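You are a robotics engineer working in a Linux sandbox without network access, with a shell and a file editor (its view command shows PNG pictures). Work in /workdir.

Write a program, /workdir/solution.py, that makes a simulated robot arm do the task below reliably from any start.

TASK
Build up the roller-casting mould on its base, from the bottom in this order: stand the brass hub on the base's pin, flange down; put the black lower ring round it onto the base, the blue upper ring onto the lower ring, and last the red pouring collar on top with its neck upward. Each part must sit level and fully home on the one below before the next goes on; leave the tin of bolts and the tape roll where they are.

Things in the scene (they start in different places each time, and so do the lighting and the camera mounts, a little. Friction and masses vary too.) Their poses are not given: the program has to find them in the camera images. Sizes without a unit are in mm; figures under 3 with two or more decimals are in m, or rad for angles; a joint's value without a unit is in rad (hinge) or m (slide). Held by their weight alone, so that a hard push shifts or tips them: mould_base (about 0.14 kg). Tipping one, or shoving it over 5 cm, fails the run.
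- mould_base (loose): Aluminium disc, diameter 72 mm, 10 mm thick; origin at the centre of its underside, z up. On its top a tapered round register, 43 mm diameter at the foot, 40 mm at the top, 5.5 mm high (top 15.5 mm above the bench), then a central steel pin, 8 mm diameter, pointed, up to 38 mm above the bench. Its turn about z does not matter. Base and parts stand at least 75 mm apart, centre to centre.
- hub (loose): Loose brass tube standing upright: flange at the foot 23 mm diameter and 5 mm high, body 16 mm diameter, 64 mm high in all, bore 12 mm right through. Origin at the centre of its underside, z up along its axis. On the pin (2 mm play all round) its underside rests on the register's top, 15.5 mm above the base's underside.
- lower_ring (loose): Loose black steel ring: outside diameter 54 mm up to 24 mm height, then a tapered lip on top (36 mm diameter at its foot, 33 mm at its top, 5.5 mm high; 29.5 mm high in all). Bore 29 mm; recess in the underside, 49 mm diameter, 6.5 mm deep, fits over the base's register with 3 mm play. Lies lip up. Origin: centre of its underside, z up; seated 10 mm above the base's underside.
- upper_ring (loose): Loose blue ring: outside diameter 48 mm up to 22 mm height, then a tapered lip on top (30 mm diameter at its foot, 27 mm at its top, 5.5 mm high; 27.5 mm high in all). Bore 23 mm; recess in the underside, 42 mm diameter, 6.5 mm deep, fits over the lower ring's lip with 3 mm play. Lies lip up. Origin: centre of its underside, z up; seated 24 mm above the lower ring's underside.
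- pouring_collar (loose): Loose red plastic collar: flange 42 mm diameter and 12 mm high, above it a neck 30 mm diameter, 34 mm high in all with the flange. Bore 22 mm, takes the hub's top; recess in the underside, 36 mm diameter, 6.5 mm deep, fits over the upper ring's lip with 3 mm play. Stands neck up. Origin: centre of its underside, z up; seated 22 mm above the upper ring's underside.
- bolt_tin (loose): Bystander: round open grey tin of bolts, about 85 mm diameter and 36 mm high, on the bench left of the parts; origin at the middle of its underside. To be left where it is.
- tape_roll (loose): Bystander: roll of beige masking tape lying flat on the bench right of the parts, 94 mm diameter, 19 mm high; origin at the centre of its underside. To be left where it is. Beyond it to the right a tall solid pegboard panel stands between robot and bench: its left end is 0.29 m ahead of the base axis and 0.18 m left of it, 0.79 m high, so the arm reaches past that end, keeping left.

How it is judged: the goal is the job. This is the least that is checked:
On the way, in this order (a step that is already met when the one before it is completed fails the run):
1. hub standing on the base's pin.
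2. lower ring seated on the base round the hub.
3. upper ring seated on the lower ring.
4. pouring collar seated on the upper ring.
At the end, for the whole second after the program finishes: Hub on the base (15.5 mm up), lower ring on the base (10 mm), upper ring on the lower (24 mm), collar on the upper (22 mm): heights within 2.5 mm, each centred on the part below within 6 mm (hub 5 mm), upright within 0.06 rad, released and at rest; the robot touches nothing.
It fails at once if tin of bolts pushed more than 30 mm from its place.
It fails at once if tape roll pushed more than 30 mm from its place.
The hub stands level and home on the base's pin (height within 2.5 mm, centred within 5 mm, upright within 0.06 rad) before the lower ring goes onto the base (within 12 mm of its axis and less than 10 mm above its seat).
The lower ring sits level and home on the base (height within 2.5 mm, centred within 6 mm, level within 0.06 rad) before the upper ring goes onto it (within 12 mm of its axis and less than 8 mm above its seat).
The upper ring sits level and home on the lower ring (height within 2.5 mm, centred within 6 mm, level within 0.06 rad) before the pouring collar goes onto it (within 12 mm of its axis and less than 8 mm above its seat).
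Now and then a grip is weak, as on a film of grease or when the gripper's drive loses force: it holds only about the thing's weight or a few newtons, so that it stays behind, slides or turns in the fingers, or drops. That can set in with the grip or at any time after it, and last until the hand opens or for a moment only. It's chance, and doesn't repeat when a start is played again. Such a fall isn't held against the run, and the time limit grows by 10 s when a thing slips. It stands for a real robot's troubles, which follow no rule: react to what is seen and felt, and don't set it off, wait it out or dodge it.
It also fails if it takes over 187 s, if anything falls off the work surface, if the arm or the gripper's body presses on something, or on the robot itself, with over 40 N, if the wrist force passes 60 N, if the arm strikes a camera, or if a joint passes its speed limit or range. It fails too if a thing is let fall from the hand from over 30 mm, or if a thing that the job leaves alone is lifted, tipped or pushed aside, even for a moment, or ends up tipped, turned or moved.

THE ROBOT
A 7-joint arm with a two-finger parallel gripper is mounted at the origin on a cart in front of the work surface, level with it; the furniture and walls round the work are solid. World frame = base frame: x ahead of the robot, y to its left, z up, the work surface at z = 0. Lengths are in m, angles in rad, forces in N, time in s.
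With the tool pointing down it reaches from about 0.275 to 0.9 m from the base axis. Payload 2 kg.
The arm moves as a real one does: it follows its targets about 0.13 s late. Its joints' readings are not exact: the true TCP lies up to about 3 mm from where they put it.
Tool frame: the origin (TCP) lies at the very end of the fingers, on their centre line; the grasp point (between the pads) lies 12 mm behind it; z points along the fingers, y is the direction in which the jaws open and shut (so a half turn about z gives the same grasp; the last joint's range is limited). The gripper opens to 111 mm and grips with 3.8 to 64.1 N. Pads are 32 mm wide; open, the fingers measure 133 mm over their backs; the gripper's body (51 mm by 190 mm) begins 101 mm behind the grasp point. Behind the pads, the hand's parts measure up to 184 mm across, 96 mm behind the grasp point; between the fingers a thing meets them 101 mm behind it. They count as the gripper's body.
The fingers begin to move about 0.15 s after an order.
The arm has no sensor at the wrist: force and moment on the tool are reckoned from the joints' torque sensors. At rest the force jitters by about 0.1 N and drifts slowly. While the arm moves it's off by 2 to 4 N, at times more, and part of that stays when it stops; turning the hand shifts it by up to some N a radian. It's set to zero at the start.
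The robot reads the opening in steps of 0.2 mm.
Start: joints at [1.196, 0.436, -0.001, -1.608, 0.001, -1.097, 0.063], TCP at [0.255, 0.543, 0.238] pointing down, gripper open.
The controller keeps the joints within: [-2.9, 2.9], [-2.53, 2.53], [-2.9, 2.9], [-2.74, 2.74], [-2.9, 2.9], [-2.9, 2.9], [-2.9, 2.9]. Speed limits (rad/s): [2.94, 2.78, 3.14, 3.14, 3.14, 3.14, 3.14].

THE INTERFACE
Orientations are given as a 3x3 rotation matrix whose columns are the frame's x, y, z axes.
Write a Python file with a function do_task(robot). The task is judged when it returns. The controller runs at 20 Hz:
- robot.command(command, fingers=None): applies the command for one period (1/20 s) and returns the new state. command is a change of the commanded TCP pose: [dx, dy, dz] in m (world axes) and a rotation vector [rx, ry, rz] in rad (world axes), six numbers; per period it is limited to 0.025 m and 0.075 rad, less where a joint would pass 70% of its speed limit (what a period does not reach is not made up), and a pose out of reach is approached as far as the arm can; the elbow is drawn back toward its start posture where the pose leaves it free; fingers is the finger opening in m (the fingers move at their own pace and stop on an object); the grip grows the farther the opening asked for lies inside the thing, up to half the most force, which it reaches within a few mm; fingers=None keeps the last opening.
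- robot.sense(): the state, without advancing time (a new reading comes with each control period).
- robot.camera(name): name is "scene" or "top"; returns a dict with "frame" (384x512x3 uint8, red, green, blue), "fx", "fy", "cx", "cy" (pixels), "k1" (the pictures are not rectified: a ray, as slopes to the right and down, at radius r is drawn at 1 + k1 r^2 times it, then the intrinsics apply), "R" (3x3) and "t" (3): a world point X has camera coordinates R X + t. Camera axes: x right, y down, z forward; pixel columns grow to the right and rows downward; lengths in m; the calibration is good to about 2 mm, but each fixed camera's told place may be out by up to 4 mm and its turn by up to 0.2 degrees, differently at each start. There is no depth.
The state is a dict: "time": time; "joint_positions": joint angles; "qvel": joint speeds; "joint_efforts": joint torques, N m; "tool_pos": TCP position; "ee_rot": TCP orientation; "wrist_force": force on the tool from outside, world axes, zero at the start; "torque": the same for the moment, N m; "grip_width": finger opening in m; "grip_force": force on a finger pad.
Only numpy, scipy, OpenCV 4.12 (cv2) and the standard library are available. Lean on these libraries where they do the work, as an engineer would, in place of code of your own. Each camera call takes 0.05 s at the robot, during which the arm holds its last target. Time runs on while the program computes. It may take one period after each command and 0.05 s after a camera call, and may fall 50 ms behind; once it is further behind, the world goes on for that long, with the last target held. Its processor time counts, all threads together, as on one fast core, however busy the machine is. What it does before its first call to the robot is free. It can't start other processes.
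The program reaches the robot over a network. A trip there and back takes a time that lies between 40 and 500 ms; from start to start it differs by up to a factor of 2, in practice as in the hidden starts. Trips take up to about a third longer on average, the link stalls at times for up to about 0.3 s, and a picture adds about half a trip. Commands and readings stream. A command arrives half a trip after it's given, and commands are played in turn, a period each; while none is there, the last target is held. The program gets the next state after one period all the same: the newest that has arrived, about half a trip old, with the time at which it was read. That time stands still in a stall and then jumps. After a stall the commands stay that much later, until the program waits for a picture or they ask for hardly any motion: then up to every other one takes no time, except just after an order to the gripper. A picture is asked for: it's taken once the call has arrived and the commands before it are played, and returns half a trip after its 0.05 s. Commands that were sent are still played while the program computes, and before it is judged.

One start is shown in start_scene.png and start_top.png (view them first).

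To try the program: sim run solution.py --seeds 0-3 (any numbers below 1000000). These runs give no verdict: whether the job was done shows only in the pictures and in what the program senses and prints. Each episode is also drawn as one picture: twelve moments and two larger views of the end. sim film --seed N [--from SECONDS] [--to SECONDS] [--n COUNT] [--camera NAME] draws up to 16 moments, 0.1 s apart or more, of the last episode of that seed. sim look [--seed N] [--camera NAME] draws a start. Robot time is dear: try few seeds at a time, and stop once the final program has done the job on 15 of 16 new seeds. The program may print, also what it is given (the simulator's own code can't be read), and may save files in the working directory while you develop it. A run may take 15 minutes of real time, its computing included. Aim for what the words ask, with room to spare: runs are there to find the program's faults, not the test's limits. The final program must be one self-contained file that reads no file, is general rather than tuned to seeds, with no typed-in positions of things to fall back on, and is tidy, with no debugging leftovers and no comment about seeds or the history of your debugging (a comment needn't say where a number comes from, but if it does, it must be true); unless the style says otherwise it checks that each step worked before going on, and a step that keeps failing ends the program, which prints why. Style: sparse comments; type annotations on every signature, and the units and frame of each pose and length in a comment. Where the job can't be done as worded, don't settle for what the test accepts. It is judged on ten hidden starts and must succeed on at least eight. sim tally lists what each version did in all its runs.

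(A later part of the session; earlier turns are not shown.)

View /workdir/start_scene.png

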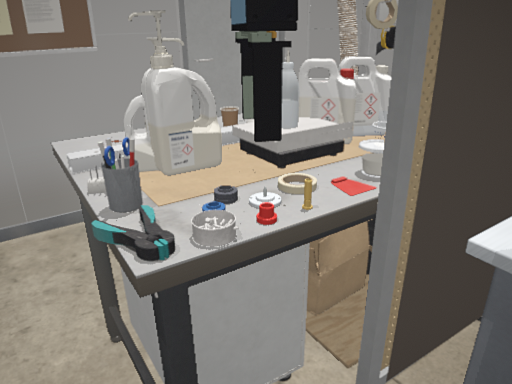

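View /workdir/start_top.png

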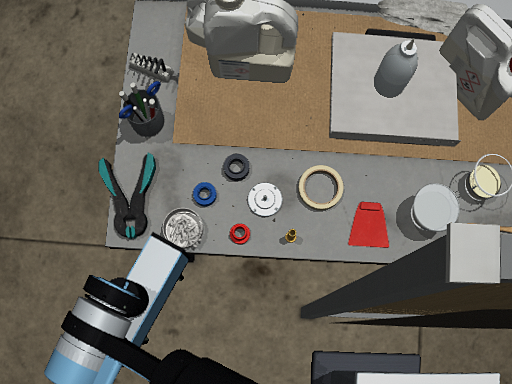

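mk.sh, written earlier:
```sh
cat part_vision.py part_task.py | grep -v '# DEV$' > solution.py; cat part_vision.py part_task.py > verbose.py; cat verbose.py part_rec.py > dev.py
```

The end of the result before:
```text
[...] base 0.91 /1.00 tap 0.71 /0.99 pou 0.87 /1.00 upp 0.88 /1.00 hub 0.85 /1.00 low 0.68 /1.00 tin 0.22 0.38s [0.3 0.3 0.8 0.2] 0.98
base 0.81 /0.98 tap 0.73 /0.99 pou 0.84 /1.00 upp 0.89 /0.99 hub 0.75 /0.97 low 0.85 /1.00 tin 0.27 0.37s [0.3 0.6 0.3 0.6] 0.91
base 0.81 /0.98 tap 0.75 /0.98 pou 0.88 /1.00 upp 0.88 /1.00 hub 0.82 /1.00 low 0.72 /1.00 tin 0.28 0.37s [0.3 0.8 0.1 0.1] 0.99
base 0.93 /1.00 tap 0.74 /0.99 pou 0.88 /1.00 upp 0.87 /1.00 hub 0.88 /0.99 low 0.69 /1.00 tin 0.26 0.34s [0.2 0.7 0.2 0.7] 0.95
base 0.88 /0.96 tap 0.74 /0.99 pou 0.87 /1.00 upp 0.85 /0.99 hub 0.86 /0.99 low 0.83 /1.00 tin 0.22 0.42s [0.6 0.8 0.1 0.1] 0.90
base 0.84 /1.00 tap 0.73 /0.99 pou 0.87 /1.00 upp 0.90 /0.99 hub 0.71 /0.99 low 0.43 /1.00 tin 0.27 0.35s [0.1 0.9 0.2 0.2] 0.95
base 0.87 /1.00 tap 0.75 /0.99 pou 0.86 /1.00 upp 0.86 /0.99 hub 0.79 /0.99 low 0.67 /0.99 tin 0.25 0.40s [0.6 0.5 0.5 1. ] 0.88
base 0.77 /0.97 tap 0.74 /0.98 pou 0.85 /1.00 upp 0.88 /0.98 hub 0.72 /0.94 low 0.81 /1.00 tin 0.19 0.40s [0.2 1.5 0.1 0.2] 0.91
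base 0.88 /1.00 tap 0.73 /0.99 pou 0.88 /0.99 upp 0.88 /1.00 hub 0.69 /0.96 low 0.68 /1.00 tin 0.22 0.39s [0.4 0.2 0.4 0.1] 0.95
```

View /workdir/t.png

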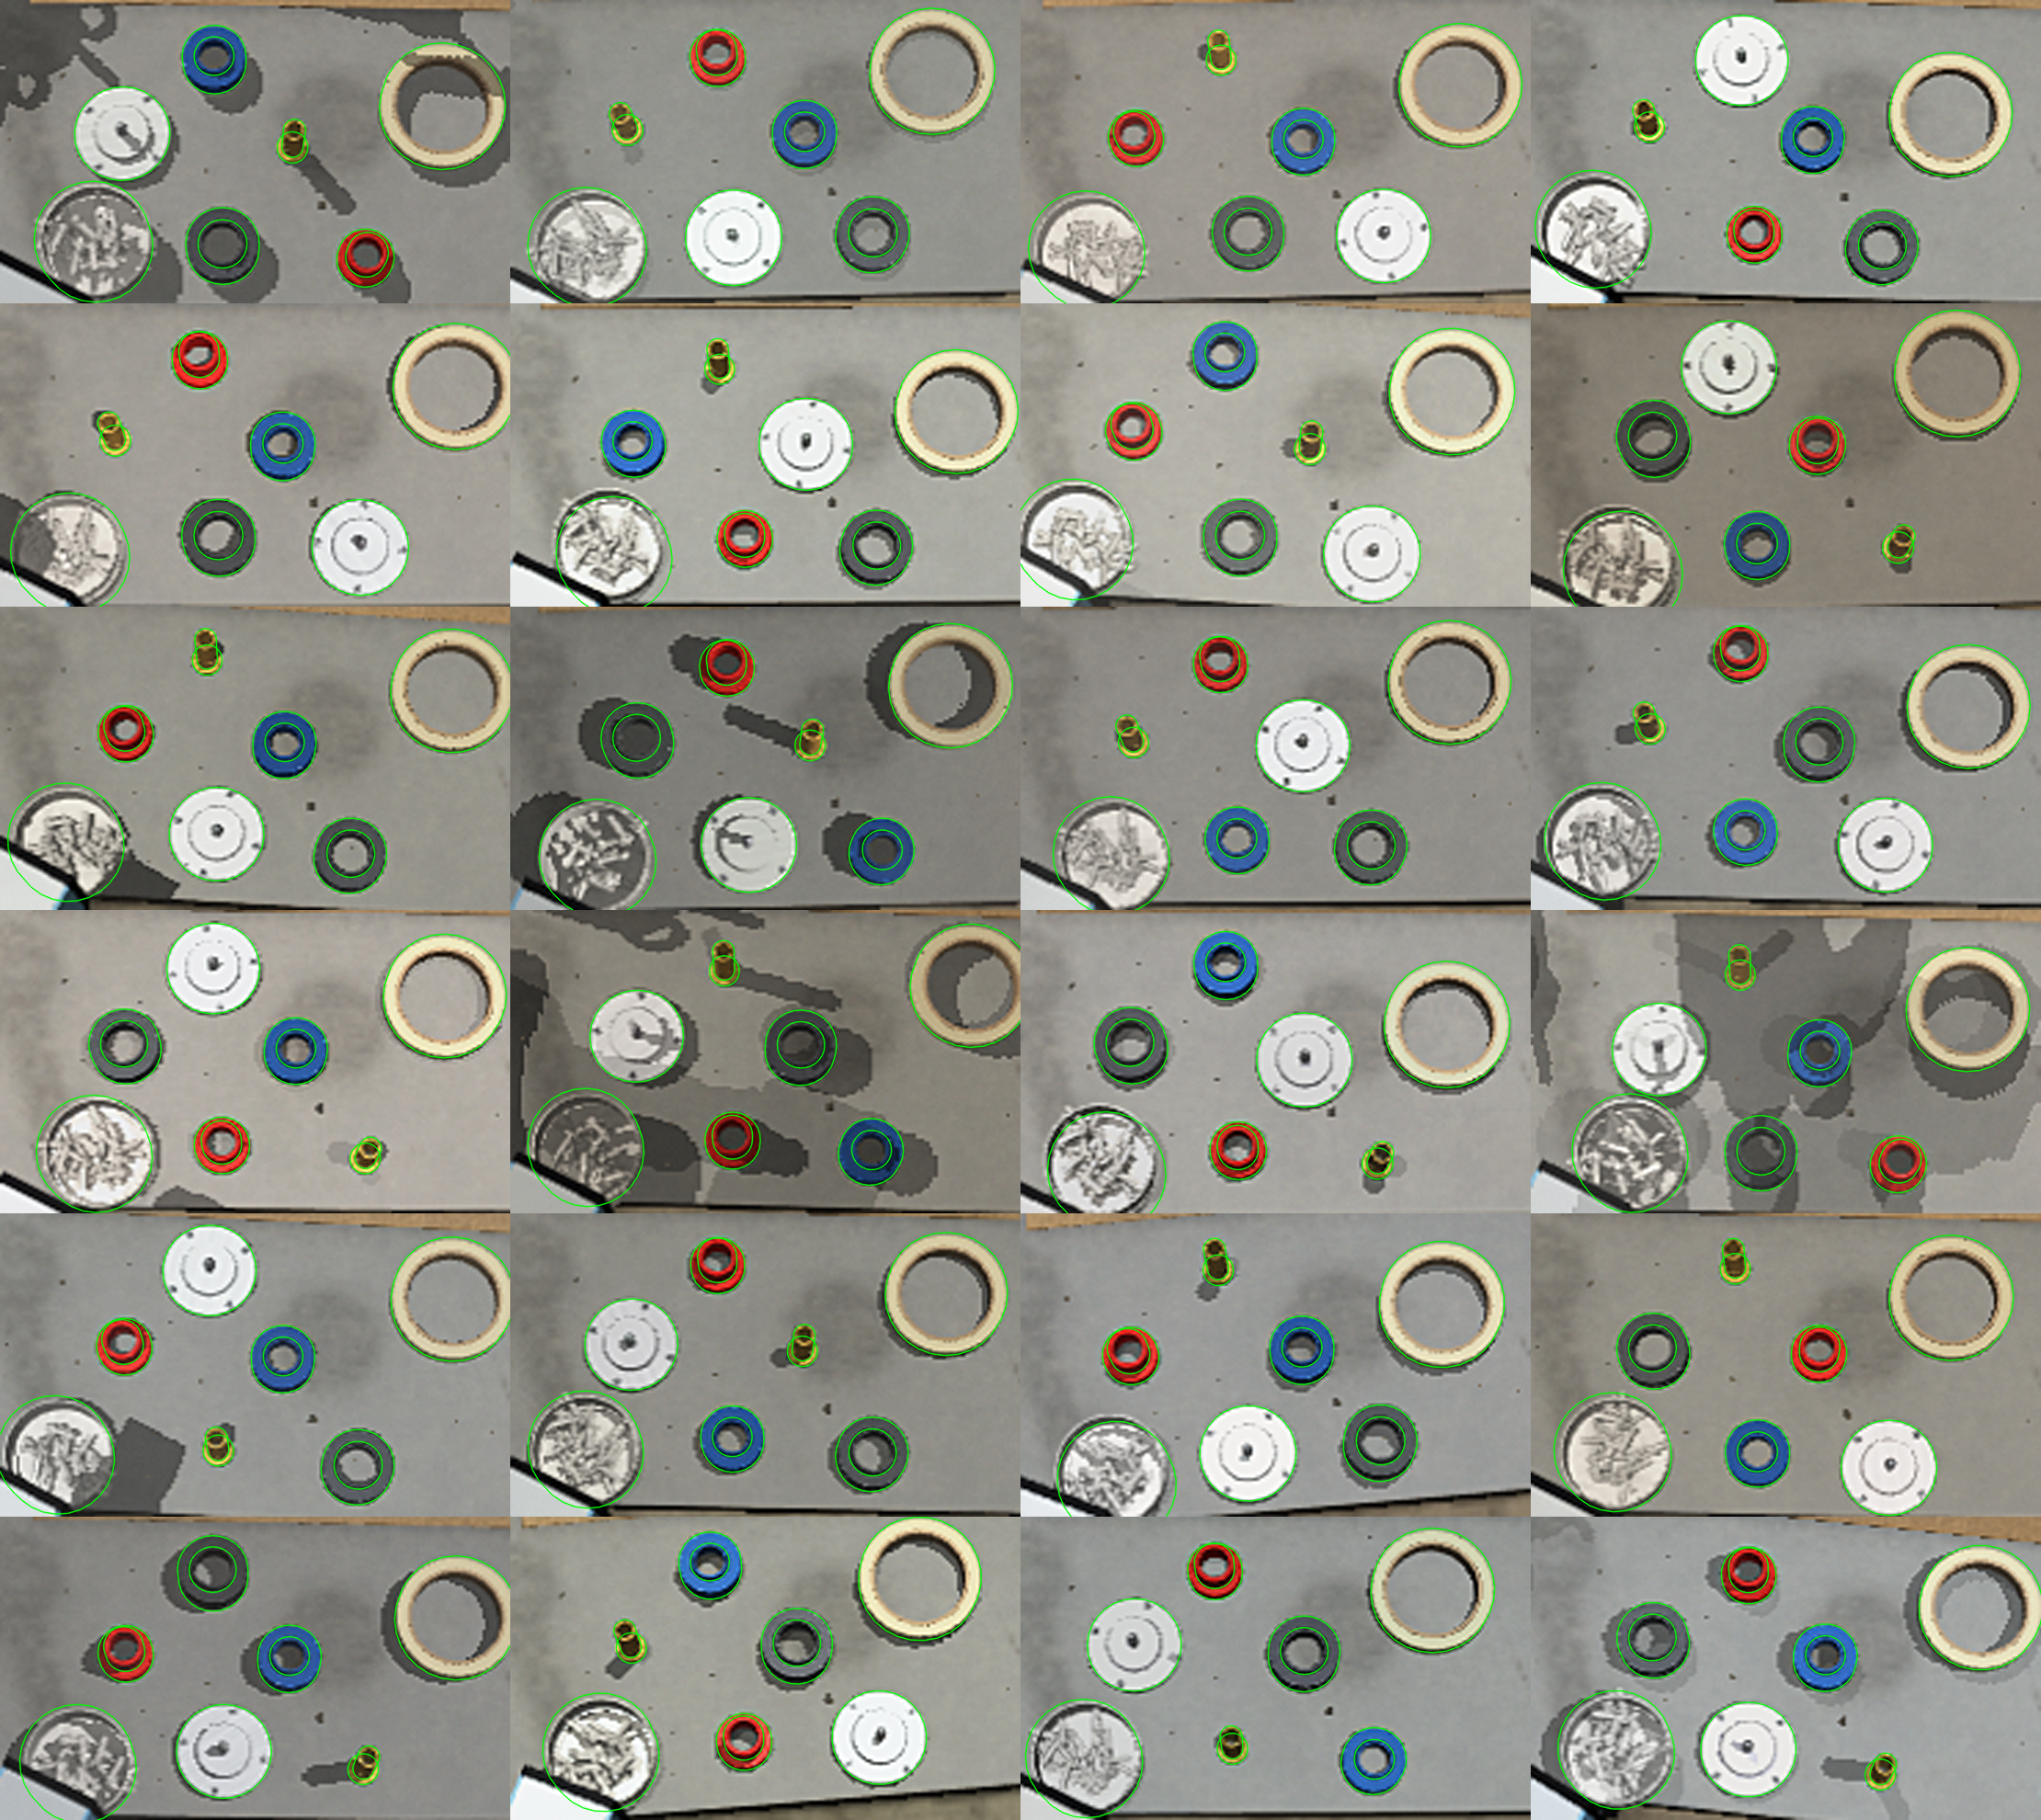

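```bash
cd /workdir && sh mk.sh && wc -l solution.py && cat part_vision.py
```

```bash
cd /workdir && cat part_task.py
```

```text
1038 solution.py
"""Build the roller-casting mould: hub, lower ring, upper ring, pouring collar.

Units are m, rad, N and s. Poses are in the world (robot base) frame, bench at z = 0,
unless a comment says otherwise. A yaw is the heading of the jaws' line about world z.
"""
from __future__ import annotations

from dataclasses import dataclass, replace
from functools import cached_property
from itertools import product
from typing import Any, Callable, Iterator, Sequence

import cv2
import numpy as np
from scipy.ndimage import gaussian_filter1d
from scipy.optimize import least_squares
from scipy.spatial import cKDTree
from scipy.spatial.transform import Rotation

Array = np.ndarray
Window = tuple[int, int, int, int]  # left, top, width, height in pixels

MM = 1e-3
UP = np.array([0.0, 0.0, 1.0])
WORK_ZONE = np.array([[0.385, 0.21], [0.69, 0.60]])  # least and greatest world x, y searched, m
SUPERSAMPLE = 4
CIRCLE = np.exp(2j * np.pi * np.arange(28) / 28)


class Failure(Exception):
    """The job cannot go on."""


class Retry(Exception):
    """This try came to nothing; the hand is empty."""


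def ramp(value: Array, low: float, high: float) -> Array:
    return np.clip((value - low) / (high - low), 0.0, 1.0)


# Colour cues: pixels (RGB over the bench's RGB) to a likeness.
def red(c: Array) -> Array:
    return ramp(1 - c[..., 1:].max(-1) / c[..., 0], 0.30, 0.50)


def blue(c: Array) -> Array:
    return ramp(1 - c[..., 0] / c[..., 2], 0.25, 0.45) * ramp(c[..., 2] / c[..., 1], 1.05, 1.2)


def brass(c: Array) -> Array:
    return ramp((c[..., 1] - c[..., 2]) / c.max(-1), 0.18, 0.29) * ramp(c[..., 0] / c[..., 1], 0.8, 0.95)


def black(c: Array) -> Array:
    # A shadow is as dark, but keeps the bench's tint; the ring is bluer, even where it gleams.
    dark = ramp(c.max(-1), 0.85, 0.68)
    bluish = ramp(c[..., 2] / c[..., 0], 1.03, 1.09) * ramp(c.max(-1), 1.1, 0.95)
    return np.maximum(0.55 * dark, bluish) * ramp(c.min(-1) / c.max(-1), 0.5, 0.65)


def beige(c: Array) -> Array:
    warmth = 1 - c[..., 2] / c[..., 0]
    return ramp(warmth, 0.04, 0.09) * ramp(warmth, 0.4, 0.3)


def brightness(c: Array) -> Array:
    return c.min(-1)


def bright_line(c: Array) -> Array:
    grey = brightness(c)
    return ramp(cv2.morphologyEx(grey, cv2.MORPH_TOPHAT, np.ones((3, 3))) / grey, 0.03, 0.2)


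@dataclass(frozen=True, eq=False)
class Shape:
    """A turned part. Lengths in mm, heights along its own axis from its underside."""
    name: str
    cue: Callable[[Array], Array]
    sections: tuple[tuple[float, float, float, float], ...]  # foot radius, foot z, top radius, top z
    bore: tuple[float, float, float] | None = None  # radius, foot z, top z
    lying: float = np.pi / 2  # tilt of its axis when it lies on its side, rad

    @property
    def height(self) -> float:  # m
        return self.sections[-1][3] * MM


# Only the base's bright top face is modelled: its dull rim does not show against the bench.
BASE = Shape("base", brightness, ((36, 9.5, 36, 10),))
HUB = Shape("hub", brass, ((11.5, 0, 11.5, 5), (8, 5, 8, 64)), lying=1.63)
LOWER = Shape("lower ring", black, ((27, 0, 27, 24), (18, 24, 16.5, 29.5)), (14.5, 6.5, 29.5))
UPPER = Shape("upper ring", blue, ((24, 0, 24, 22), (15, 22, 13.5, 27.5)), (11.5, 6.5, 27.5))
COLLAR = Shape("pouring collar", red, ((21, 0, 21, 12), (15, 12, 15, 34)), (11, 6.5, 34), lying=1.83)
TIN = Shape("tin of bolts", bright_line, ((42.5, 0, 42.5, 36),))
TIN_RIM = Shape("tin of bolts", bright_line, ((40, 35.9, 40, 36),), (37, 35.9, 36))
TAPE = Shape("tape roll", beige, ((47, 0, 47, 19),), (38, 0, 19))


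@dataclass(frozen=True, eq=False)
class Body:
    """A shape at a pose: centre of its underside (world, m) and unit axis (world)."""
    shape: Shape
    origin: Array
    axis: Array

    @property
    def centre(self) -> Array:
        return self.point(self.shape.height / 2)

    @property
    def tilt(self) -> float:
        return float(np.arccos(np.clip(self.axis[2], -1, 1)))

    @property
    def azimuth(self) -> float:
        return float(np.arctan2(self.axis[1], self.axis[0]))

    @property
    def lowest(self) -> float:
        return float(np.vstack(self.hulls())[:, 2].min())

    def point(self, height: float) -> Array:
        return self.origin + height * self.axis

    def moved(self, shift: Array, turn: Array | None = None) -> Body:
        """Shift (world, m) and turn about the centre (world rotation vector, rad)."""
        axis = self.axis if turn is None else cv2.Rodrigues(turn)[0] @ self.axis
        return Body(self.shape, self.centre + shift - axis * self.shape.height / 2, axis)

    def across(self) -> Array:
        """Two unit vectors (rows) square to the axis."""
        x, y, z = self.axis
        u = np.array([z, 0.0, -x]) if abs(y) < 0.7 else np.array([y, -x, 0.0])
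        u /= np.linalg.norm(u)
        return np.array([u, [y * u[2] - z * u[1], z * u[0] - x * u[2], x * u[1] - y * u[0]]])

    def circles(self, spec: Array) -> Array:
        """World points (m) on the circles given as rows of radius and height (mm)."""
        rim = np.column_stack([CIRCLE.real, CIRCLE.imag]) @ self.across()
        return self.origin + MM * (spec[:, :1, None] * rim + spec[:, 1:, None] * self.axis)

    def hulls(self) -> list[Array]:
        """World point sets (m) whose convex hulls make up the body."""
        sections = self.shape.sections
        return list(self.circles(np.reshape(sections, (-1, 2))).reshape(len(sections), -1, 3))

    def bore_rims(self) -> Array | None:
        """World points (m) round both ends of the bore."""
        if self.shape.bore is None:
            return None
        radius, foot, top = self.shape.bore
        return self.circles(np.array([[radius, foot], [radius, top]]))


def standing(shape: Shape, xy: Array, z: float = 0.0) -> Body:
    return Body(shape, np.array([xy[0], xy[1], z]), UP)


def heading(azimuth: float) -> Array:
    return np.array([np.cos(azimuth), np.sin(azimuth), 0.0])


def resting(shape: Shape, xy: Array, tilt: float, azimuth: float) -> Body:
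    """On the bench with its centre over world xy (m), its axis tilted toward an azimuth (rad)."""
    body = Body(shape, np.zeros(3), np.cos(tilt) * UP + np.sin(tilt) * heading(azimuth))
    return body.moved(np.r_[xy[:2] - body.centre[:2], -body.lowest])


def settled(body: Body) -> Body | None:
    """The pose of rest on the bench that a measured pose is close to, if any."""
    for tilt in (0.0, body.shape.lying, np.pi):
        rest = resting(body.shape, body.centre, tilt, body.azimuth)
        if abs(body.tilt - tilt) < 0.15 and abs(body.centre[2] - rest.centre[2]) < 2.8 * MM:
            return rest
    return None


def crop(image: Array, window: Window) -> Array:
    left, top, width, height = window
    return image[top:top + height, left:left + width]


def grown(mask: Array, pixels: int) -> Array:
    kernel = cv2.getStructuringElement(cv2.MORPH_ELLIPSE, (2 * pixels + 1,) * 2)
    return cv2.dilate(mask.astype(np.uint8), kernel) > 0


class View:
    """One picture. `shift` (world, m) is added to the camera's told place."""

    def __init__(self, name: str, shot: dict[str, Any], shift: Array) -> None:
        self.name, self.shot = name, shot
        self.rotation = np.asarray(shot["R"])
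        self.place = shift - self.rotation.T @ shot["t"]
        self.focal = np.array([shot["fx"], shot["fy"]])
        self.principal = np.array([shot["cx"], shot["cy"]])
        haze = np.percentile(shot["frame"][::4, ::4].min(-1), 0.5)
        frame = np.maximum(shot["frame"] - haze, 4).astype(np.float32)
        self.whole = (0, 0, frame.shape[1], frame.shape[0])
        (x0, y0), (x1, y1) = WORK_ZONE
        corners = self.project(np.array([[x0, y0, 0], [x0, y1, 0], [x1, y1, 0], [x1, y0, 0]]))
        self.zone = cv2.fillConvexPoly(np.zeros(frame.shape[:2], np.uint8), corners.astype(np.int32), 1)
        pixels = frame[self.zone > 0][::3]
        tints = pixels / pixels.mean(1, keepdims=True)
        bench = np.abs(tints - np.median(tints, axis=0)).max(1) < 0.06
        self.colour = frame / (np.median(tints[bench], axis=0) * np.median(pixels[bench].mean(1)))

    def project(self, points: Array) -> Array:
        local = (points - self.place) @ self.rotation.T
        slopes = local[..., :2] / local[..., 2:]
        return slopes * (1 + self.shot["k1"] * (slopes**2).sum(-1, keepdims=True)) * self.focal + self.principal

    def lift(self, pixel: Array, z: float) -> Array:
        """The world point at height z (m) that is seen at a pixel."""
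        (fx, fy), (cx, cy) = self.focal, self.principal
        slopes = cv2.undistortPoints(pixel.reshape(1, 1, 2), np.array([[fx, 0, cx], [0, fy, cy], [0, 0, 1]]),
                                     np.array([self.shot["k1"], 0, 0, 0]))
        ray = self.rotation.T @ np.append(slopes, 1)
        return self.place + ray * (z - self.place[2]) / ray[2]

    def window(self, body: Body, margin: int) -> Window:
        pixels = self.project(np.vstack(body.hulls()))
        size = np.array(self.whole[2:])
        low = np.clip(pixels.min(0).astype(int) - margin, 0, size - 2)
        high = np.clip(pixels.max(0).astype(int) + margin + 2, low + 2, size)
        return (*low.tolist(), *(high - low).tolist())

    def draw(self, hulls: Sequence[Array], window: Window, hole: Array | None = None, inset: bool = False) -> Array:
        """Share of each pixel covered by the hulls, less what is seen through both circles of `hole`.

        `inset` trims half a pixel off the edges: parts look that much smaller than they are drawn.
        """
        def outline(points: Array) -> Array:
            fine = (self.project(points) - window[:2] + 0.5) * SUPERSAMPLE - 0.5
            return cv2.convexHull(np.round(fine * 16).astype(np.int32))

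        canvas = np.zeros((window[3] * SUPERSAMPLE, window[2] * SUPERSAMPLE), np.uint8)
        for hull in hulls:
            cv2.fillConvexPoly(canvas, outline(hull), 255, shift=4)
        if hole is not None:
            near, far = (cv2.fillConvexPoly(np.zeros_like(canvas), outline(rim), 255, shift=4) for rim in hole)
            canvas &= ~(near & far)
        if inset:
            canvas = cv2.erode(canvas, cv2.getStructuringElement(cv2.MORPH_ELLIPSE, (SUPERSAMPLE + 1,) * 2))
        return cv2.resize(canvas, window[2:], interpolation=cv2.INTER_AREA) / 255.0

    def silhouette(self, body: Body, window: Window, inset: bool = False) -> Array:
        return self.draw(body.hulls(), window, body.bore_rims(), inset)

    def in_front(self, body: Body, others: Sequence[Body]) -> list[Array]:
        def distance(b: Body) -> float:
            return float(np.linalg.norm(b.point(b.shape.height) - self.place))

        return [hull for other in others if distance(other) < distance(body) for hull in other.hulls()]


def search(view: View, guesses: Sequence[Body], others: Sequence[Body]) -> list[tuple[float, Body]]:
    """Slide each guess over the work zone to where it best matches its colour cue; give scores (up to 1) and poses."""
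    zone = cv2.boundingRect(grown(view.zone, 30).astype(np.uint8))
    likeness = guesses[0].shape.cue(crop(view.colour, zone)).astype(np.float32)
    for other in others:
        likeness *= 1 - view.silhouette(other, zone).astype(np.float32)
    allowed = crop(view.zone, zone)
    matches = []
    for guess in guesses:
        window = view.window(guess, 4)
        inside = view.silhouette(guess, window)
        around = grown(inside > 0.5, 3) * (1 - inside)
        pixel = view.project(guess.centre) - window[:2]
        anchor = np.round(pixel).astype(int)
        scores = cv2.filter2D(likeness, -1, inside / inside.sum() - around / around.sum(), anchor=anchor.tolist())
        _, score, _, peak = cv2.minMaxLoc(scores, allowed)
        centre = view.lift(pixel - anchor + peak + zone[:2], guess.centre[2])
        matches.append((score, guess.moved(centre - guess.centre)))
    return matches


def search_base(view: View) -> tuple[float, Body]:
    """Find the disc that is brighter than its surroundings along every spoke, in light or shade; give score and pose."""
    guess = standing(BASE, WORK_ZONE.mean(0))
    zone = cv2.boundingRect(view.zone)
    grey = np.pad(BASE.cue(view.colour), 40, mode="edge")
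    centre = view.project(guess.point(BASE.height))
    rings = guess.circles(np.array([(radius, BASE.height / MM) for radius in (40, 32, 28, 24, 16, 11)]))
    scores = np.zeros(zone[:1:-1], np.float32)
    for spoke in np.round(view.project(rings) - centre + zone[:2] + 40).astype(int).swapaxes(0, 1):
        outside, *inside = (crop(grey, (*corner, *zone[2:])) for corner in spoke)
        scores += ramp(np.min(inside, axis=0) / outside, 1.0, 1.2) / len(CIRCLE)
    _, score, _, peak = cv2.minMaxLoc(cv2.blur(scores, (3, 3)), crop(view.zone, zone))
    return score, standing(BASE, view.lift(np.add(peak, zone[:2], dtype=float), BASE.height))


def trace_base(view: View, base: Body, hidden: Sequence[Array]) -> tuple[Body, float]:
    """Fit the base's rim to the edge in the picture; give its pose and the share of the rim in sight that agrees."""
    grey = BASE.cue(view.colour).astype(np.float32)
    covered = grown(view.draw(hidden, view.whole) > 0.1, 1).astype(np.uint8)
    spokes = np.array([heading(angle) for angle in np.arange(90) * np.pi / 45])
    radius, share = BASE.sections[0][0] * MM, 0.0
    for reach in (8 * MM, 3 * MM, 3 * MM):
        offsets = np.arange(-reach, reach, 0.2 * MM)
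        points = base.point(BASE.height) + spokes[:, None] * (radius + offsets[:, None])
        pixels = view.project(points).astype(np.float32)
        profiles = cv2.remap(grey, pixels, None, cv2.INTER_CUBIC)
        drops = -gaussian_filter1d(profiles, 4, order=1, mode="nearest")
        drops[cv2.remap(covered, pixels, None, cv2.INTER_NEAREST) > 0] = 0
        in_sight = drops[:, len(offsets) // 2] != 0
        use = in_sight & (drops.max(1) > 0.004)
        if use.sum() < 15:
            return base, 0.0
        edges = offsets[drops[use].argmax(1)] / MM
        design = np.column_stack([spokes[use, :2], np.ones(use.sum())])  # shift in x and y, and error of the radius
        result = least_squares(lambda x: np.r_[design @ x - edges, 2 * x[2]], np.zeros(3), loss="cauchy", f_scale=reach / MM / 6)
        base = base.moved(np.r_[result.x[:2], 0] * MM)
        share = float(np.sum(np.abs(result.fun[:-1]) < 1.2) / in_sight.sum())
    return base, share


class Patch:
    """The pixels round a body in one view, sorted into the body's own and the rest."""

    def __init__(self, view: View, body: Body, hidden: Sequence[Array], margin: int) -> None:
        self.view = view
        self.window = view.window(body, margin)
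        self.colour = crop(view.colour, self.window)
        self.visible = ~grown(view.draw(hidden, self.window) > 0.1, 1)
        self.cue = body.shape.cue(self.colour)
        self.own = self.cue

    def learn(self, body: Body) -> None:
        """Replace the colour cue by likeness to the colours now inside and outside the silhouette."""
        inside = self.view.silhouette(body, self.window) > 0.5
        core = ~grown(~inside, 1) & self.visible & (self.cue > 0.2)
        outside = ~grown(inside, 1) & grown(inside, 5) & self.visible
        if min(core.sum(), outside.sum()) < 12:
            return
        features = self.colour + 2 * (self.colour - self.colour.mean(-1, keepdims=True))
        band = grown(inside, 4)
        to_own, to_rest = (cKDTree(features[mask]).query(features[band], [4])[0][:, 0] + 0.01
                           for mask in (core, outside))
        self.own = np.zeros(inside.shape)
        self.own[band] = ramp(to_rest / (to_own + to_rest), 0.15, 0.85)

    def misfit(self, body: Body, blur: float) -> Array:
        error = (self.view.silhouette(body, self.window, inset=True) - self.own) * self.visible
        return cv2.GaussianBlur(error, (0, 0), blur).ravel()

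    def explained(self, body: Body) -> float:
        """Pixels of the body's colour that its silhouette covers, less the others it covers."""
        return float((self.view.silhouette(body, self.window, inset=True) * (2 * ramp(self.cue, 0, 0.7) - 1) * self.visible).sum())

    def support(self, body: Body) -> float:
        """Share of the silhouette that has the body's colour; 1 where too little of it is in sight to tell."""
        inside = (self.view.silhouette(body, self.window) > 0.9) & self.visible
        return float(np.mean(self.cue[inside] > 0.35)) if inside.sum() > 15 else 1.0


def fit(body: Body, patches: Sequence[Patch], shifts: Array, turns: Array) -> tuple[Body, float]:
    """Match the body's silhouette to the patches; give it and its least support.

    Rows of `shifts` (world, m) and `turns` (world, rad) are the ways it may move,
    each as long as the move that is to be expected.
    """
    shifts, turns = np.reshape(shifts, (-1, 3)), np.reshape(turns, (-1, 3))
    steps = np.r_[0.6 * MM / np.linalg.norm(shifts, axis=1), 0.03 / np.linalg.norm(turns, axis=1)]

    def posed(x: Array) -> Body:
        return body.moved(x[:len(shifts)] @ shifts, x[len(shifts):] @ turns)

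    def residual(x: Array, blur: float) -> Array:
        moved = posed(x)
        return np.concatenate([0.5 * x] + [patch.misfit(moved, blur) for patch in patches])

    def jacobian(x: Array, blur: float) -> Array:
        return np.column_stack([(residual(x + d, blur) - residual(x - d, blur)) / (2 * d.sum())
                                for d in np.diag(steps)])

    x = np.zeros(len(steps))
    for stage, blur in enumerate((1.5, 0.7, 0.7)):
        if stage:
            for patch in patches:
                patch.learn(posed(x))
        start = x
        x = start + least_squares(lambda d: residual(start + d, blur), 0 * start, lambda d: jacobian(start + d, blur),
                                  x_scale=10 * steps, ftol=5e-3, max_nfev=4 if stage else 8).x
    return posed(x), min(patch.support(posed(x)) for patch in patches)
```

```text


RATE = 20  # control periods per second
TRIES = 8  # handlings per part
TRAVEL_Z = 0.11  # TCP height that clears everything in the work zone, m
PAD_WIDTH, FINGER_THICKNESS = 32 * MM, 11 * MM
BITE = 6 * MM  # how far inside the part the fingers are asked to go
SPREAD = 12 * MM  # how much wider than the part they open
TIP_GAP = 3.5 * MM  # least height of the finger tips over the ground
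FIRM = 29.0  # least pad force of a sound grip, N
TOUCH = 8.0  # upward force that means contact, N
LEAD = 2.5 * MM  # how far the command may run ahead of the reading near a contact; bounds the force

# The forearm passes close to the pegboard's end. Leaning the hand about the jaws' line draws it away
# and leaves the part level; turning the hand anticlockwise swings it nearer for some seconds.
PANEL_END = np.array([0.29, 0.18, 0.0])  # world, m
AWAY = 2.32  # azimuth in which the wrist draws the forearm off the pegboard, and has free space, rad
WRIST_BEHIND = 0.355  # from the TCP back to the wrist, m
LEAN = 0.18
YAW = -1.6  # shows the scene camera both the part and any turn of it in the fingers
YAWS = np.arange(-3.35, -1.29, 0.05)  # those at which LEAN points away from the pegboard
YAW_RANGE = (-3.3, 1.9)  # within the last joint's range
HAND_LIMITS = ((0.0, 0.73), (np.pi / 4, 0.86))  # azimuth (rad) and world distance (m) at which the bench's clutter begins
UPSIDE_DOWN = 2.4  # tilt beyond which a part counts as such, rad
TURNING_PLACE = np.array([0.44, 0.55])  # world x, y (m) at which the hand can turn either way
SPOTS = np.mgrid[0.44:0.591:0.01, 0.34:0.541:0.01].reshape(2, -1).T  # world x, y (m) where a part may be set down


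@dataclass(frozen=True)
class Step:
    """How a part is handled. Lengths in m; carry, ledge and seat are heights of its underside in the world."""
    shape: Shape
    onto: Shape
    width: float  # of the section gripped
    tips: float  # TCP above its underside
    hold: float  # how far it can slide before it leaves the fingers
    carry: float
    ledge: float  # where it would first catch if it were off centre
    seat: float


STEPS = (
    Step(HUB, BASE, 16 * MM, 18 * MM, 46 * MM, 52 * MM, 38 * MM, 15.5 * MM),
    Step(LOWER, BASE, 54 * MM, 8 * MM, 16 * MM, 97 * MM, 73 * MM, 10 * MM),
    Step(UPPER, LOWER, 48 * MM, 8 * MM, 14 * MM, 95 * MM, 73 * MM, 34 * MM),
    Step(COLLAR, UPPER, 30 * MM, 19 * MM, 15 * MM, 96 * MM, 73 * MM, 56 * MM),
)


@dataclass(frozen=True, eq=False)
class Hand:
    """A TCP pose: world position (m), yaw, and lean from straight down toward the azimuth yaw - pi/2 (rad)."""
    position: Array
    yaw: float
    lean: float = LEAN

    @cached_property
    def axes(self) -> Array:
        """The tool's x, y, z axes in the world, as columns."""
        return Rotation.from_euler("xyz", [np.pi, -self.lean, self.yaw + np.pi / 2]).as_matrix()

    @property
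    def panel_gap(self) -> float:
        """Roughly how far (m) the forearm is from the pegboard once the elbow has settled."""
        return float(0.013 + heading(AWAY) @ (0.5 * (self.position - PANEL_END) - WRIST_BEHIND * self.axes[:, 2]))

    @property
    def dip(self) -> float:
        """How far (m) the pads' lower corner is below the TCP."""
        return PAD_WIDTH / 2 * abs(float(np.sin(self.lean)))

    def at(self, z: float) -> Hand:
        return replace(self, position=np.r_[self.position[:2], z])

    def to_tool(self, body: Body) -> Body:
        return Body(body.shape, (body.origin - self.position) @ self.axes, body.axis @ self.axes)

    def to_world(self, held: Body) -> Body:
        return Body(held.shape, self.position + self.axes @ held.origin, self.axes @ held.axis)

    def corners(self, box: Array) -> Array:
        """World corners (m) of a box given by its least and greatest corner (tool frame, m)."""
        return self.position + np.array(list(product(*box.T))) @ self.axes.T

    def fingers(self, opening: float, eye: Array) -> list[Array]:
        """World corners (m) of the fingers, with a margin; the one nearer to the world point `eye` first."""
        boxes = hand_boxes(opening)[:2] + np.array([[-1, 0, 0], [1, 0, 2]]) * MM
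        return [self.corners(box) for box in boxes[::1 if (eye - self.position) @ self.axes[:, 1] > 0 else -1]]

    def room(self, opening: float, obstacles: Array) -> float:
        """Least gap (m) to the obstacle points (world, m), the clutter and the pegboard; the last counts a quarter."""
        boxes = hand_boxes(opening)
        local = ((obstacles - self.position) @ self.axes)[:, None]
        gaps = [np.linalg.norm(local - np.clip(local, boxes[:, 0], boxes[:, 1]), axis=-1).min()]
        gaps += [limit - (self.corners(boxes[2]) @ heading(azimuth)).max() for azimuth, limit in HAND_LIMITS]
        return float(min(*gaps, self.panel_gap / 4))


PARK = Hand(np.array([0.23, 0.53, 0.22]), YAW, 0.0)  # out of both cameras' way


def hand_boxes(opening: float) -> Array:
    """Least and greatest corner (tool frame, m) of each finger and of the gripper's body."""
    x, y = PAD_WIDTH / 2, opening / 2
    return np.array([[[-x, y, -0.11], [x, y + FINGER_THICKNESS, 0]],
                     [[-x, -y - FINGER_THICKNESS, -0.11], [x, -y, 0]],
                     [[-0.026, -0.095, -0.22], [0.026, 0.095, -0.108]]])


def obstacle_points(bodies: Sequence[Body]) -> Array:
    """World points (m) on the bodies' rims and below them: what a hand coming straight down must miss."""
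    rims = [hull for body in bodies for hull in body.hulls()]
    rims += [rim for body in bodies if body.shape is TAPE for rim in body.bore_rims()]
    points = (np.vstack(rims) - np.arange(0, 0.09, 0.012)[:, None, None] * UP).reshape(-1, 3)
    return points[points[:, 2] > 0]


def best_yaw(room: Callable[[float], float], yaws: Array) -> float | None:
    """The yaw nearest to the usual one among those that leave the hand enough room, if any does."""
    rooms = np.array([room(yaw) for yaw in yaws])
    best = np.argmax(np.minimum(rooms, 10 * MM) - 2 * MM * np.abs(yaws - YAW))
    print("  yaw", round(yaws[best], 2), "room", round(rooms[best] * 1e3, 1))  # DEV
    return float(yaws[best]) if rooms[best] > 1.5 * MM else None


def points_away(azimuth: float, tolerance: float) -> bool:
    return bool(np.cos(azimuth - AWAY) > np.cos(tolerance))


def can_lean(yaw: float, lean: float) -> bool:
    return abs(lean) < 0.45 or abs(lean) < 1.05 and points_away(yaw - np.sign(lean) * np.pi / 2, 0.55)


def free_spots(shape: Shape, others: Sequence[Body]) -> list[Array]:
    """A few places (world x, y, m) to set a part down, the roomiest first."""
    gaps = cKDTree(obstacle_points(others)[:, :2]).query(SPOTS)[0]
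    for other in others:
        gaps[np.linalg.norm(SPOTS - other.centre[:2], axis=1) < other.shape.sections[0][0] * MM] = 0
    spots = []
    while len(spots) < 7 and gaps.max() > max(shape.sections[0][0] * MM, shape.height / 2) + 8 * MM:
        spots.append(SPOTS[gaps.argmax()])
        gaps[np.linalg.norm(SPOTS - spots[-1], axis=1) < 0.035] = 0
    return spots


def stray_grip(shape: Shape) -> tuple[float, Array]:
    """Width (m) at which a part is gripped when it is not standing, and heights (m) along that section."""
    radius, foot, _, top = shape.sections[1 if shape is HUB else 0]
    return 2 * radius * MM, np.arange(foot + 0.5, top) * MM


def pad_placement(part: Body, pick: Hand, goal: Body, put: Hand) -> Array | None:
    """The part's origin in the tool frame (m) that gives the pads most hold and keeps them off the ground."""
    _, heights = stray_grip(part.shape)
    axis = pick.to_tool(part).axis
    origins = np.mgrid[-24:25:1.0, 0:1, -24:13:1.0].reshape(3, -1).T * MM - heights.mean() * axis
    line = origins[:, None] + heights[:, None] * axis
    held = (np.abs(line[..., 0]) < PAD_WIDTH / 2 - MM) & (line[..., 2] < -MM)
    length = held.sum(1) * MM
    usable = length >= 6 * MM
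    if part.shape is HUB:
        usable &= ~held[:, heights < 16 * MM].any(1)  # clear of the flange
    at_pick, at_put = (body.origin[2] - body.lowest - origins @ hand.axes[2] - hand.dip - TIP_GAP
                       for body, hand in ((part, pick), (goal, put)))
    fall = np.maximum(-at_put, 0)  # when the finger tips reach the bench before the part does
    usable &= (at_pick > 0) & (fall < 10 * MM)
    off_balance = np.abs(held @ heights / np.maximum(held.sum(1), 1) - 0.45 * part.shape.height)
    score = np.minimum(length, 20 * MM) - 0.3 * off_balance - 0.05 * np.abs(line[..., 0].mean(1)) - 1.5 * fall
    return origins[np.where(usable, score, -1).argmax()] if usable.any() else None


def turnings(part: Body, upright: bool) -> Iterator[tuple[Hand, list[Hand], float]]:
    """Hand attitudes for picking a stray part, those for putting it down, and its tilt then (rad).

    If not `upright` it is laid on its side: with its top end toward AWAY, unless it is upside down now.
    """
    all_yaws = sorted(np.arange(*YAW_RANGE, 0.15), key=lambda yaw: abs(yaw + 2.4))
    yaws = all_yaws
    if np.sin(part.tilt) > 0.25:
        square = part.azimuth + np.pi * (np.arange(-2, 2) + 0.5)
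        yaws = square[(square > YAW_RANGE[0]) & (square < YAW_RANGE[1])]
    inverted = part.tilt > UPSIDE_DOWN
    for lean, yaw in product((-0.85, 0.4) if inverted else (LEAN, -LEAN, 0.0, 0.4, -0.4, -0.85), yaws):
        pick = Hand(np.zeros(3), yaw, lean)
        x, _, z = pick.to_tool(part).axis
        angle = np.arctan2(-x, -z)  # from the hand's back to the part's axis; holds while it is carried
        tilt = 0.0 if upright else np.sign(angle) * part.shape.lying
        if not upright and 0 < (angle - tilt) * np.sign(tilt) < 0.3:
            tilt = angle  # let it settle flat by itself rather than lean the hand toward the pegboard
        puts = [Hand(np.zeros(3), put_yaw, tilt - angle) for put_yaw in all_yaws
                if put_yaw < yaw + 1.7 and can_lean(put_yaw, tilt - angle)
                and (upright or inverted or points_away(put_yaw - np.sign(tilt) * np.pi / 2, 0.1))]
        if can_lean(yaw, lean) and puts:
            yield pick, puts, tilt


def plan_turn(part: Body, upright: bool, spots: Sequence[Array], obstacles: Array, least: float) -> tuple[Hand, Hand] | None:
    """Where the hand picks the part and puts it down on one of the spots with `least` (m) room, if it can."""
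    opening = stray_grip(part.shape)[0] + SPREAD
    for pick, puts, tilt in turnings(part, upright):
        origin = pad_placement(part, pick, resting(part.shape, np.zeros(2), tilt, puts[0].yaw - np.pi / 2), puts[0])
        if origin is None:
            continue
        pick = replace(pick, position=part.origin - pick.axes @ origin)
        if pick.room(opening, obstacles) < least:
            continue
        for put, spot in product(puts, spots):
            goal = resting(part.shape, spot, tilt, put.yaw - np.pi / 2)
            put = replace(put, position=goal.origin - put.axes @ origin)
            if put.room(opening, obstacles) > least:
                return pick, put
    return None


def plan_tidy(part: Body, others: Sequence[Body]) -> tuple[Hand, Hand]:
    """Pick and put poses that stand a stray part on free bench, or else lay it ready for that."""
    shape = part.shape
    obstacles, spots = obstacle_points(others), free_spots(shape, others)

    def attempt(upright: bool, choice: Sequence[Array]) -> tuple[Hand, Hand] | None:
        return plan_turn(part, upright, choice, obstacles, 5 * MM) or plan_turn(part, upright, choice, obstacles, MM)

    plan = attempt(True, spots)
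    if plan is None and part.tilt > UPSIDE_DOWN:
        plan = attempt(False, spots)
    elif plan is None and part.tilt > 0.6:
        plan = attempt(False, [spot for spot in spots
                               if plan_turn(resting(shape, spot, shape.lying, AWAY), True, spots, obstacles, 8 * MM)])
    if plan is None:
        raise Failure(f"the {shape.name} lies where the hand cannot pick it up and stand it")
    return plan


def never() -> bool:
    return False


class Arm:
    """Streams smooth moves and keeps track of the commanded pose. Readings lag it by the link's delay."""

    def __init__(self, robot: Any) -> None:
        self.robot = robot
        self.state = robot.sense()
        self.opening = float(self.state["grip_width"])
        self.axes = np.array(self.state["ee_rot"])
        self.hand = Hand(np.array(self.state["tool_pos"]), float(np.arctan2(self.axes[1, 1], self.axes[0, 1])), 0.0)
        self.faltered = False  # whether the grip has felt weak since it was taken

    @property
    def z(self) -> float:
        return float(self.state["tool_pos"][2])

    @property
    def push(self) -> float:
        return float(self.state["wrist_force"][2])

    def weak(self) -> bool:
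        return bool(self.state["grip_force"] < FIRM)

    def empty(self) -> bool:
        return bool(self.state["grip_width"] < self.opening + 1.5 * MM)

    def step(self, hand: Hand, fingers: float | None = None) -> None:
        turn = Rotation.from_matrix(hand.axes @ self.axes.T).as_rotvec()
        self.state = self.robot.command(np.r_[hand.position - self.hand.position, turn], fingers)
        self.hand, self.axes = hand, hand.axes
        self.faltered |= self.weak()
        if fingers is not None:
            self.opening = fingers

    def wait(self, seconds: float, until: Callable[[], bool] = never) -> None:
        for _ in range(round(seconds * RATE)):
            if until():
                return
            self.step(self.hand)

    def move(self, goal: Hand, speed: float = 0.35, stop: Callable[[], bool] = never) -> None:
        """Go in a straight line, at up to `speed` (m/s)."""
        start = self.hand
        shift, yaw, lean = goal.position - start.position, goal.yaw - start.yaw, goal.lean - start.lean
        distance = float(np.linalg.norm(shift))
        seconds = max(1.6 * distance / speed, np.sqrt(1.25 * distance / speed), 1.25 * np.hypot(yaw, 1.5 * lean))
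        for share in (1 - np.cos(np.linspace(0, np.pi, int(seconds * RATE) + 2)[1:])) / 2:
            if stop():
                return
            self.step(Hand(start.position + share * shift, start.yaw + share * yaw, start.lean + share * lean))

    def swing(self, goal: Hand, bound_for: Hand, speed: float = 0.35) -> None:
        """Turn the hand at a safe place, and let the elbow come back if it must pass close to the pegboard next."""
        anticlockwise = goal.yaw > self.hand.yaw + 0.1
        self.move(goal, speed)
        if anticlockwise and bound_for.panel_gap < 0.12:
            self.wait(0.6)
            self.wait(5, lambda: self.state["joint_positions"][2] < 0.12)

    def descend(self, z: float, creep_from: float, stop: Callable[[], bool] = never) -> bool:
        """Lower the TCP to z, slowly below `creep_from` (world, m); say whether it touched something on the way."""
        rest = self.push

        def halted() -> bool:
            return self.push - rest > TOUCH or stop()

        if self.hand.position[2] > creep_from:
            self.move(self.hand.at(max(creep_from, z)), 0.1, halted)
< truncated lines 305-378 >
...  print("  track", shape.name, ((seen.origin - body.origin) * 1e3).round(1)[:2], round(support, 2))  # DEV
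        found = support > 0.45
        if found:
            self.things[shape] = seen
        return found

    def measure(self, guess: Body, wobble: float) -> tuple[Body, float]:
        """Full pose from both cameras, and its support; `wobble` is the tilt (rad) to be expected from the guess."""
        patches = [self.patch(view, guess, 10) for view in self.views.values()]
        return fit(guess, patches, np.eye(3) * 4 * MM, guess.across() * wobble)

    def survey(self) -> None:
        """Find everything from above, standing on the bench."""
        self.look("top")
        top = self.views["top"]
        for shape in (BASE, TAPE, COLLAR, UPPER, HUB, LOWER, TIN_RIM):
            if shape is BASE:
                score, body = search_base(top)
            else:
                (score, body), = search(top, [standing(shape, WORK_ZONE.mean(0))], self.others())
            print(shape.name, round(score, 2), (body.origin * 1e3).round(1))  # DEV
            if score < (0.08 if shape is TIN_RIM else 0.2):
                raise Failure(f"the {shape.name} is not to be seen")
            if shape is TIN_RIM:
                self.things[TIN] = standing(TIN, body.origin)
            else:
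                self.things[shape] = body
                self.track(shape)

    def register(self, shape: Shape, xy: Array) -> None:
        """Bring both cameras into the arm's frame, given that `shape` stands at world xy (m) by the arm's reckoning."""
        self.look("top", "scene")
        found = self.track(shape)
        shift = np.r_[xy - self.things[shape].origin[:2], 0]
        print("top shift", (shift * 1e3).round(1))  # DEV
        if not found or np.linalg.norm(shift) > 14 * MM:
            raise Failure(f"the {shape.name} is not where the fingers left it")
        self.correct("top", shift)
        self.things = {key: body.moved(shift) for key, body in self.things.items()}
        scene = self.views["scene"]
        errors, weights = [], []
        for step in STEPS:
            body = self.things[step.shape]
            patch = self.patch(scene, body, 9)
            errors.append(body.origin - fit(body, [patch], scene.rotation[:2] * 10 * MM, [])[0].origin)
            weights.append(np.average(patch.visible, weights=scene.silhouette(body, patch.window)) ** 4 + 0.01)
        print("scene", (np.array(errors) @ scene.rotation[:2].T * 1e3).round(1).tolist(), np.round(weights, 2))  # DEV
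        self.correct("scene", np.average(errors, axis=0, weights=weights))
        known = grown(scene.draw([hull for body in self.others() for hull in body.hulls()], scene.whole) > 0, 2)
        self.decoys = {step.shape: grown((step.shape.cue(scene.colour) > 0.3) & ~known, 1) for step in STEPS}

    def correct(self, name: str, shift: Array) -> None:
        self.shifts[name] += shift
        self.views[name].place += shift

    def in_hand(self, held: Body) -> Body:
        """Where the part (tool frame) now sits: it can slide along the pads and turn about the jaws' line."""
        self.arm.wait(0.2)
        view, hand = self.picture("scene"), self.arm.hand
        body, jaws = hand.to_world(held), hand.axes[:, 1]
        fingers = hand.fingers(self.arm.state["grip_width"], view.place)
        # The black ring cannot be told from the far finger.
        patch = self.patch(view, body, 20, fingers if body.shape is LOWER else fingers[:1])
        shifts = np.array([5 * UP, np.cross(UP, jaws), 0.3 * jaws]) * MM
        seen, support = fit(body, [patch], shifts, jaws * 0.03)
        print("  in hand", round(self.arm.state["time"], 1), ((seen.origin - body.origin) * 1e3).round(1), round(seen.tilt, 3), round(support, 2), round(self.arm.state["grip_force"], 1), self.arm.faltered)  # DEV
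        return hand.to_tool(seen) if support > 0.5 else held

    def follow_base(self) -> None:
        """Allow for the mould having been shoved."""
        before = self.things[BASE]
        if not self.track(BASE):
            raise Failure("the base is not where it was")
        shift = self.things[BASE].origin - before.origin
        self.things[BASE] = before
        if np.linalg.norm(shift) > 1.2 * MM:
            self.things.update({shape: self.things[shape].moved(shift) for shape in self.mould})

    def seated(self, step: Step) -> bool:
        """Whether the part sits level, centred and home on the one below."""
        self.things[step.shape] = standing(step.shape, self.axis(), step.seat)
        self.follow_base()
        home = standing(step.shape, self.things[step.onto].origin, step.seat)
        seen, support = self.measure(home, 0.04)
        error = seen.centre - home.centre
        print("  SEATED?", step.shape.name, (error * 1e3).round(1), round(seen.tilt, 3), round(support, 2))  # DEV
        self.things[step.shape] = standing(step.shape, seen.centre, step.seat)
        centred = np.linalg.norm(error[:2]) < 4.5 * MM
        return bool(support > 0.5 and centred and abs(error[2]) < 2.2 * MM and seen.tilt < 0.09)

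    def find(self, step: Step) -> Body:
        """Look for a part that may lie anywhere and any way up."""
        shape, middle = step.shape, WORK_ZONE.mean(0)
        guesses = [resting(shape, middle, tilt, 0) for tilt in (0, np.pi)]
        guesses += [resting(shape, middle, shape.lying, azimuth) for azimuth in np.arange(16) * np.pi / 8]
        matches = search(self.views["top"], guesses, [])
        matches[2:] = sorted(matches[2:], key=lambda match: -match[0])[:4]
        starts = [body for _, body in matches] + [standing(shape, self.axis(), step.seat + 5 * MM)]

        def merit(body: Body) -> float:
            # Upside down looks much like upright and raised: favour what rests on the bench, then what is upright.
            explained = sum(self.patch(view, body, 1).explained(body) for view in self.views.values())
            return explained * (1 if settled(body) else 0.9 - 0.01 * body.tilt)

        fits = [self.measure(start, 0.2) for start in starts]
        for b, s in sorted(fits, key=lambda r: -merit(r[0]))[:3]: print("     fit", (b.centre * 1e3).round(1), round(b.tilt, 2), round(b.azimuth, 2), round(b.lowest * 1e3, 1), round(s, 2), round(merit(b)), bool(settled(b)))  # DEV
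        seen, support = max(fits, key=lambda result: merit(result[0]))
        if support < 0.6 or merit(seen) < 60:
            raise Failure(f"the {shape.name} is lost from sight")
        self.things[shape] = settled(seen) or seen
        if self.things[shape].tilt == 0:
            self.track(shape)
        return self.things[shape]


class Job:
    def __init__(self, robot: Any) -> None:
        self.arm = Arm(robot)
        self.eyes = Eyes(self.arm)

    def run(self) -> None:
        self.eyes.survey()
        self.calibrate(STEPS[-1])
        for step in STEPS:
            self.add(step)

    def calibrate(self, step: Step) -> None:
        """Squeeze a part one way and then the other: it then stands right under the TCP, for the cameras to see."""
        arm = self.arm
        tcp = self.eyes.things[step.shape].point(step.tips)
        opening = step.width + 26 * MM  # allows for the cameras' error
        obstacles = obstacle_points(self.eyes.others(step.shape))
        first = best_yaw(lambda yaw: min(Hand(tcp, yaw - turn).room(opening, obstacles) for turn in (0, np.pi / 2)),
                         YAWS[YAWS - np.pi / 2 >= YAWS[0]])
        if first is None:
            raise Failure(f"there is no room for the fingers round the {step.shape.name}")
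        arm.set_fingers(opening, np.inf)
        arm.move(Hand(tcp, first).at(TRAVEL_Z))
        for yaw in (first, first - np.pi / 2):
            arm.move(arm.hand.at(0.075))
            arm.move(replace(arm.hand, yaw=yaw))
            if arm.descend(tcp[2], tcp[2]) or not arm.grip(step.width):
                raise Failure(f"the fingers did not close round the {step.shape.name}")
            arm.release(opening)
        self.eyes.register(step.shape, tcp[:2])

    def add(self, step: Step) -> None:
        """Put one part on the mould and see that it is home."""
        eyes, name = self.eyes, step.shape.name
        for attempt in range(TRIES):
            print(name, round(self.arm.state["time"], 1))  # DEV
            part = eyes.things[step.shape] if attempt == 0 and eyes.track(step.shape) else eyes.find(step)
            if attempt > 0:
                self.check_neighbours(step)
            try:
                yaw = self.transfer_yaw(step, part)
                if yaw is None:
                    print(f"The {name} is not standing free; moving it.")
                    self.tidy(part)
                else:
                    self.transfer(step, part, yaw)
            except Retry as trouble:
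                print(f"The {name} {trouble}.")
            eyes.look("top", "scene")
            if eyes.seated(step):
                eyes.mould.append(step.shape)
                print(f"The {name} is seated.")
                return
        raise Failure(f"the {name} is not seated after {TRIES} tries")

    def check_neighbours(self, step: Step) -> None:
        """A falling part may have knocked the loose ones."""
        for later in STEPS[STEPS.index(step) + 1:]:
            if not self.eyes.track(later.shape):
                self.eyes.find(later)

    def transfer_yaw(self, step: Step, part: Body) -> float | None:
        """A yaw that suits both the pick and the seat; None unless the part stands free on the bench."""
        if part.tilt > 0 or part.origin[2] > MM:
            return None
        seat = standing(step.shape, self.eyes.axis(), step.seat)
        at_pick = obstacle_points(self.eyes.others(step.shape))
        at_seat = obstacle_points(self.eyes.others(step.shape, *self.eyes.mould))
        return best_yaw(lambda yaw: min(Hand(part.point(step.tips), yaw).room(step.width + SPREAD, at_pick),
                                        Hand(seat.point(step.tips), yaw).room(step.width + SPREAD, at_seat)), YAWS)

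    def transfer(self, step: Step, part: Body, yaw: float) -> None:
        """Carry a standing part to its seat and let go, or put it back if it has not stayed square."""
        arm, eyes = self.arm, self.eyes
        pick, high = Hand(part.point(step.tips), yaw), step.carry + step.tips
        held = pick.to_tool(part)

        def slide(seen: Body) -> float:
            return float(pick.axes[2] @ (held.origin - seen.origin))

        def crooked(seen: Body) -> bool:
            now = pick.to_world(seen)
            slipped = arm.faltered or slide(seen) > 4 * MM
            return slipped and bool(np.linalg.norm((now.origin - part.origin)[:2]) > 3 * MM or now.tilt > 0.15)

        self.take(pick, step.width, pick.position[2])
        arm.move(pick.at(high), 0.15, arm.weak)
        stopped_short = arm.hand.position[2] < high - 0.1 * MM
        seen = eyes.in_hand(held)
        if arm.weak() or crooked(seen) or slide(seen) > 6 * MM:
            self.set_down(seen, step.width)
            raise Retry("slipped as it was lifted")
        if stopped_short:
            arm.move(pick.at(high), 0.15)
        arm.move(Hand(np.r_[eyes.axis(), high], yaw), 0.2)
        seen = eyes.in_hand(held)
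        if arm.empty():
            raise Retry("was dropped on the way")
        if not crooked(seen):
            short = self.insert(step, max(slide(seen), 0.0))
            if short > 2 * MM and not arm.empty():
                seen = eyes.in_hand(held)
                short -= slide(seen)
            if short < 3 * MM or arm.empty():
                arm.release(step.width + SPREAD)
                return
            arm.move(arm.hand.at(high), 0.1)
        arm.move(pick.at(high), 0.2)
        self.set_down(seen, step.width)
        raise Retry("did not go on squarely")

    def insert(self, step: Step, slide: float) -> float:
        """Lower the part, `slide` (m) low in the fingers, until it touches; give the hand's height short of home (m)."""
        arm = self.arm
        home, ledge = step.seat + step.tips, step.ledge + step.tips + slide
        # Should it slide or drop meanwhile, it or the finger tips would touch as much as `hold` early.
        creep_from = min(home + step.hold + 4 * MM, ledge + 2 * MM)
        stages = [ledge - 2 * MM] if ledge - 2 * MM > creep_from else []
        for z in (*stages, home - 0.7 * MM, home - 1.6 * MM):
            if arm.descend(z, creep_from, arm.empty):
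                break
        print("  down", round(arm.state["time"], 1), round((z - home) * 1e3, 1), round((arm.z - home) * 1e3, 2), round(arm.state["grip_force"], 1))  # DEV
        return arm.z - home

    def tidy(self, part: Body) -> None:
        """Move a stray part to free bench, upright or a turn nearer to it."""
        arm, others = self.arm, self.eyes.others(part.shape)
        pick, put = plan_tidy(part, others)
        print("  tidy", (pick.position * 1e3).round(), round(pick.yaw, 2), round(pick.lean, 2), (put.position * 1e3).round(), round(put.yaw, 2), round(put.lean, 2))  # DEV
        width, _ = stray_grip(part.shape)
        high = obstacle_points(others)[:, 2].max() + 0.05
        if pick.yaw > YAWS[-1]:
            arm.swing(replace(PARK, yaw=pick.yaw), pick)
        self.take(pick, width, pick.position[2] + 8 * MM)
        arm.move(pick.at(high), 0.15, arm.weak)
        if arm.weak():
            arm.wait(0.7)
            self.set_down(pick.to_tool(part), width, max(part.lowest, 0.0))
            raise Retry("slipped as it was lifted")
        if put.yaw > pick.yaw + 0.1 or abs(put.lean - pick.lean) > 0.8:
            arm.swing(replace(put, position=np.r_[TURNING_PLACE, high]), put, 0.2)
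        arm.move(put.at(high), 0.2)
        self.set_down(pick.to_tool(part), width)

    def take(self, pick: Hand, width: float, creep_from: float) -> None:
        """Come down round a part `width` (m) across, slowly below the world height `creep_from` (m), and grip it."""
        arm = self.arm
        arm.set_fingers(width + SPREAD, np.inf)
        arm.move(pick.at(max(TRAVEL_Z, pick.position[2] + 0.03)))
        if arm.descend(pick.position[2], creep_from):
            raise Retry("was in the fingers' way")
        if not arm.grip(width) or arm.weak():
            arm.release(width + SPREAD)
            raise Retry("was not gripped firmly")

    def set_down(self, held: Body, width: float, floor: float = 0.0) -> None:
        """Lower the part (tool frame) straight down to the world height `floor` (m) and let go."""
        arm = self.arm
        z = floor + max(arm.hand.position[2] - arm.hand.to_world(held).lowest, arm.hand.dip + TIP_GAP)
        arm.descend(z - 2 * MM, z + 20 * MM, arm.empty)
        arm.release(width + SPREAD)


def do_task(robot: Any) -> None:
    try:
        Job(robot).run()
    except Failure as failure:
        print(f"Stopped: {failure}.")
    else:
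        print("The mould is built.")
```

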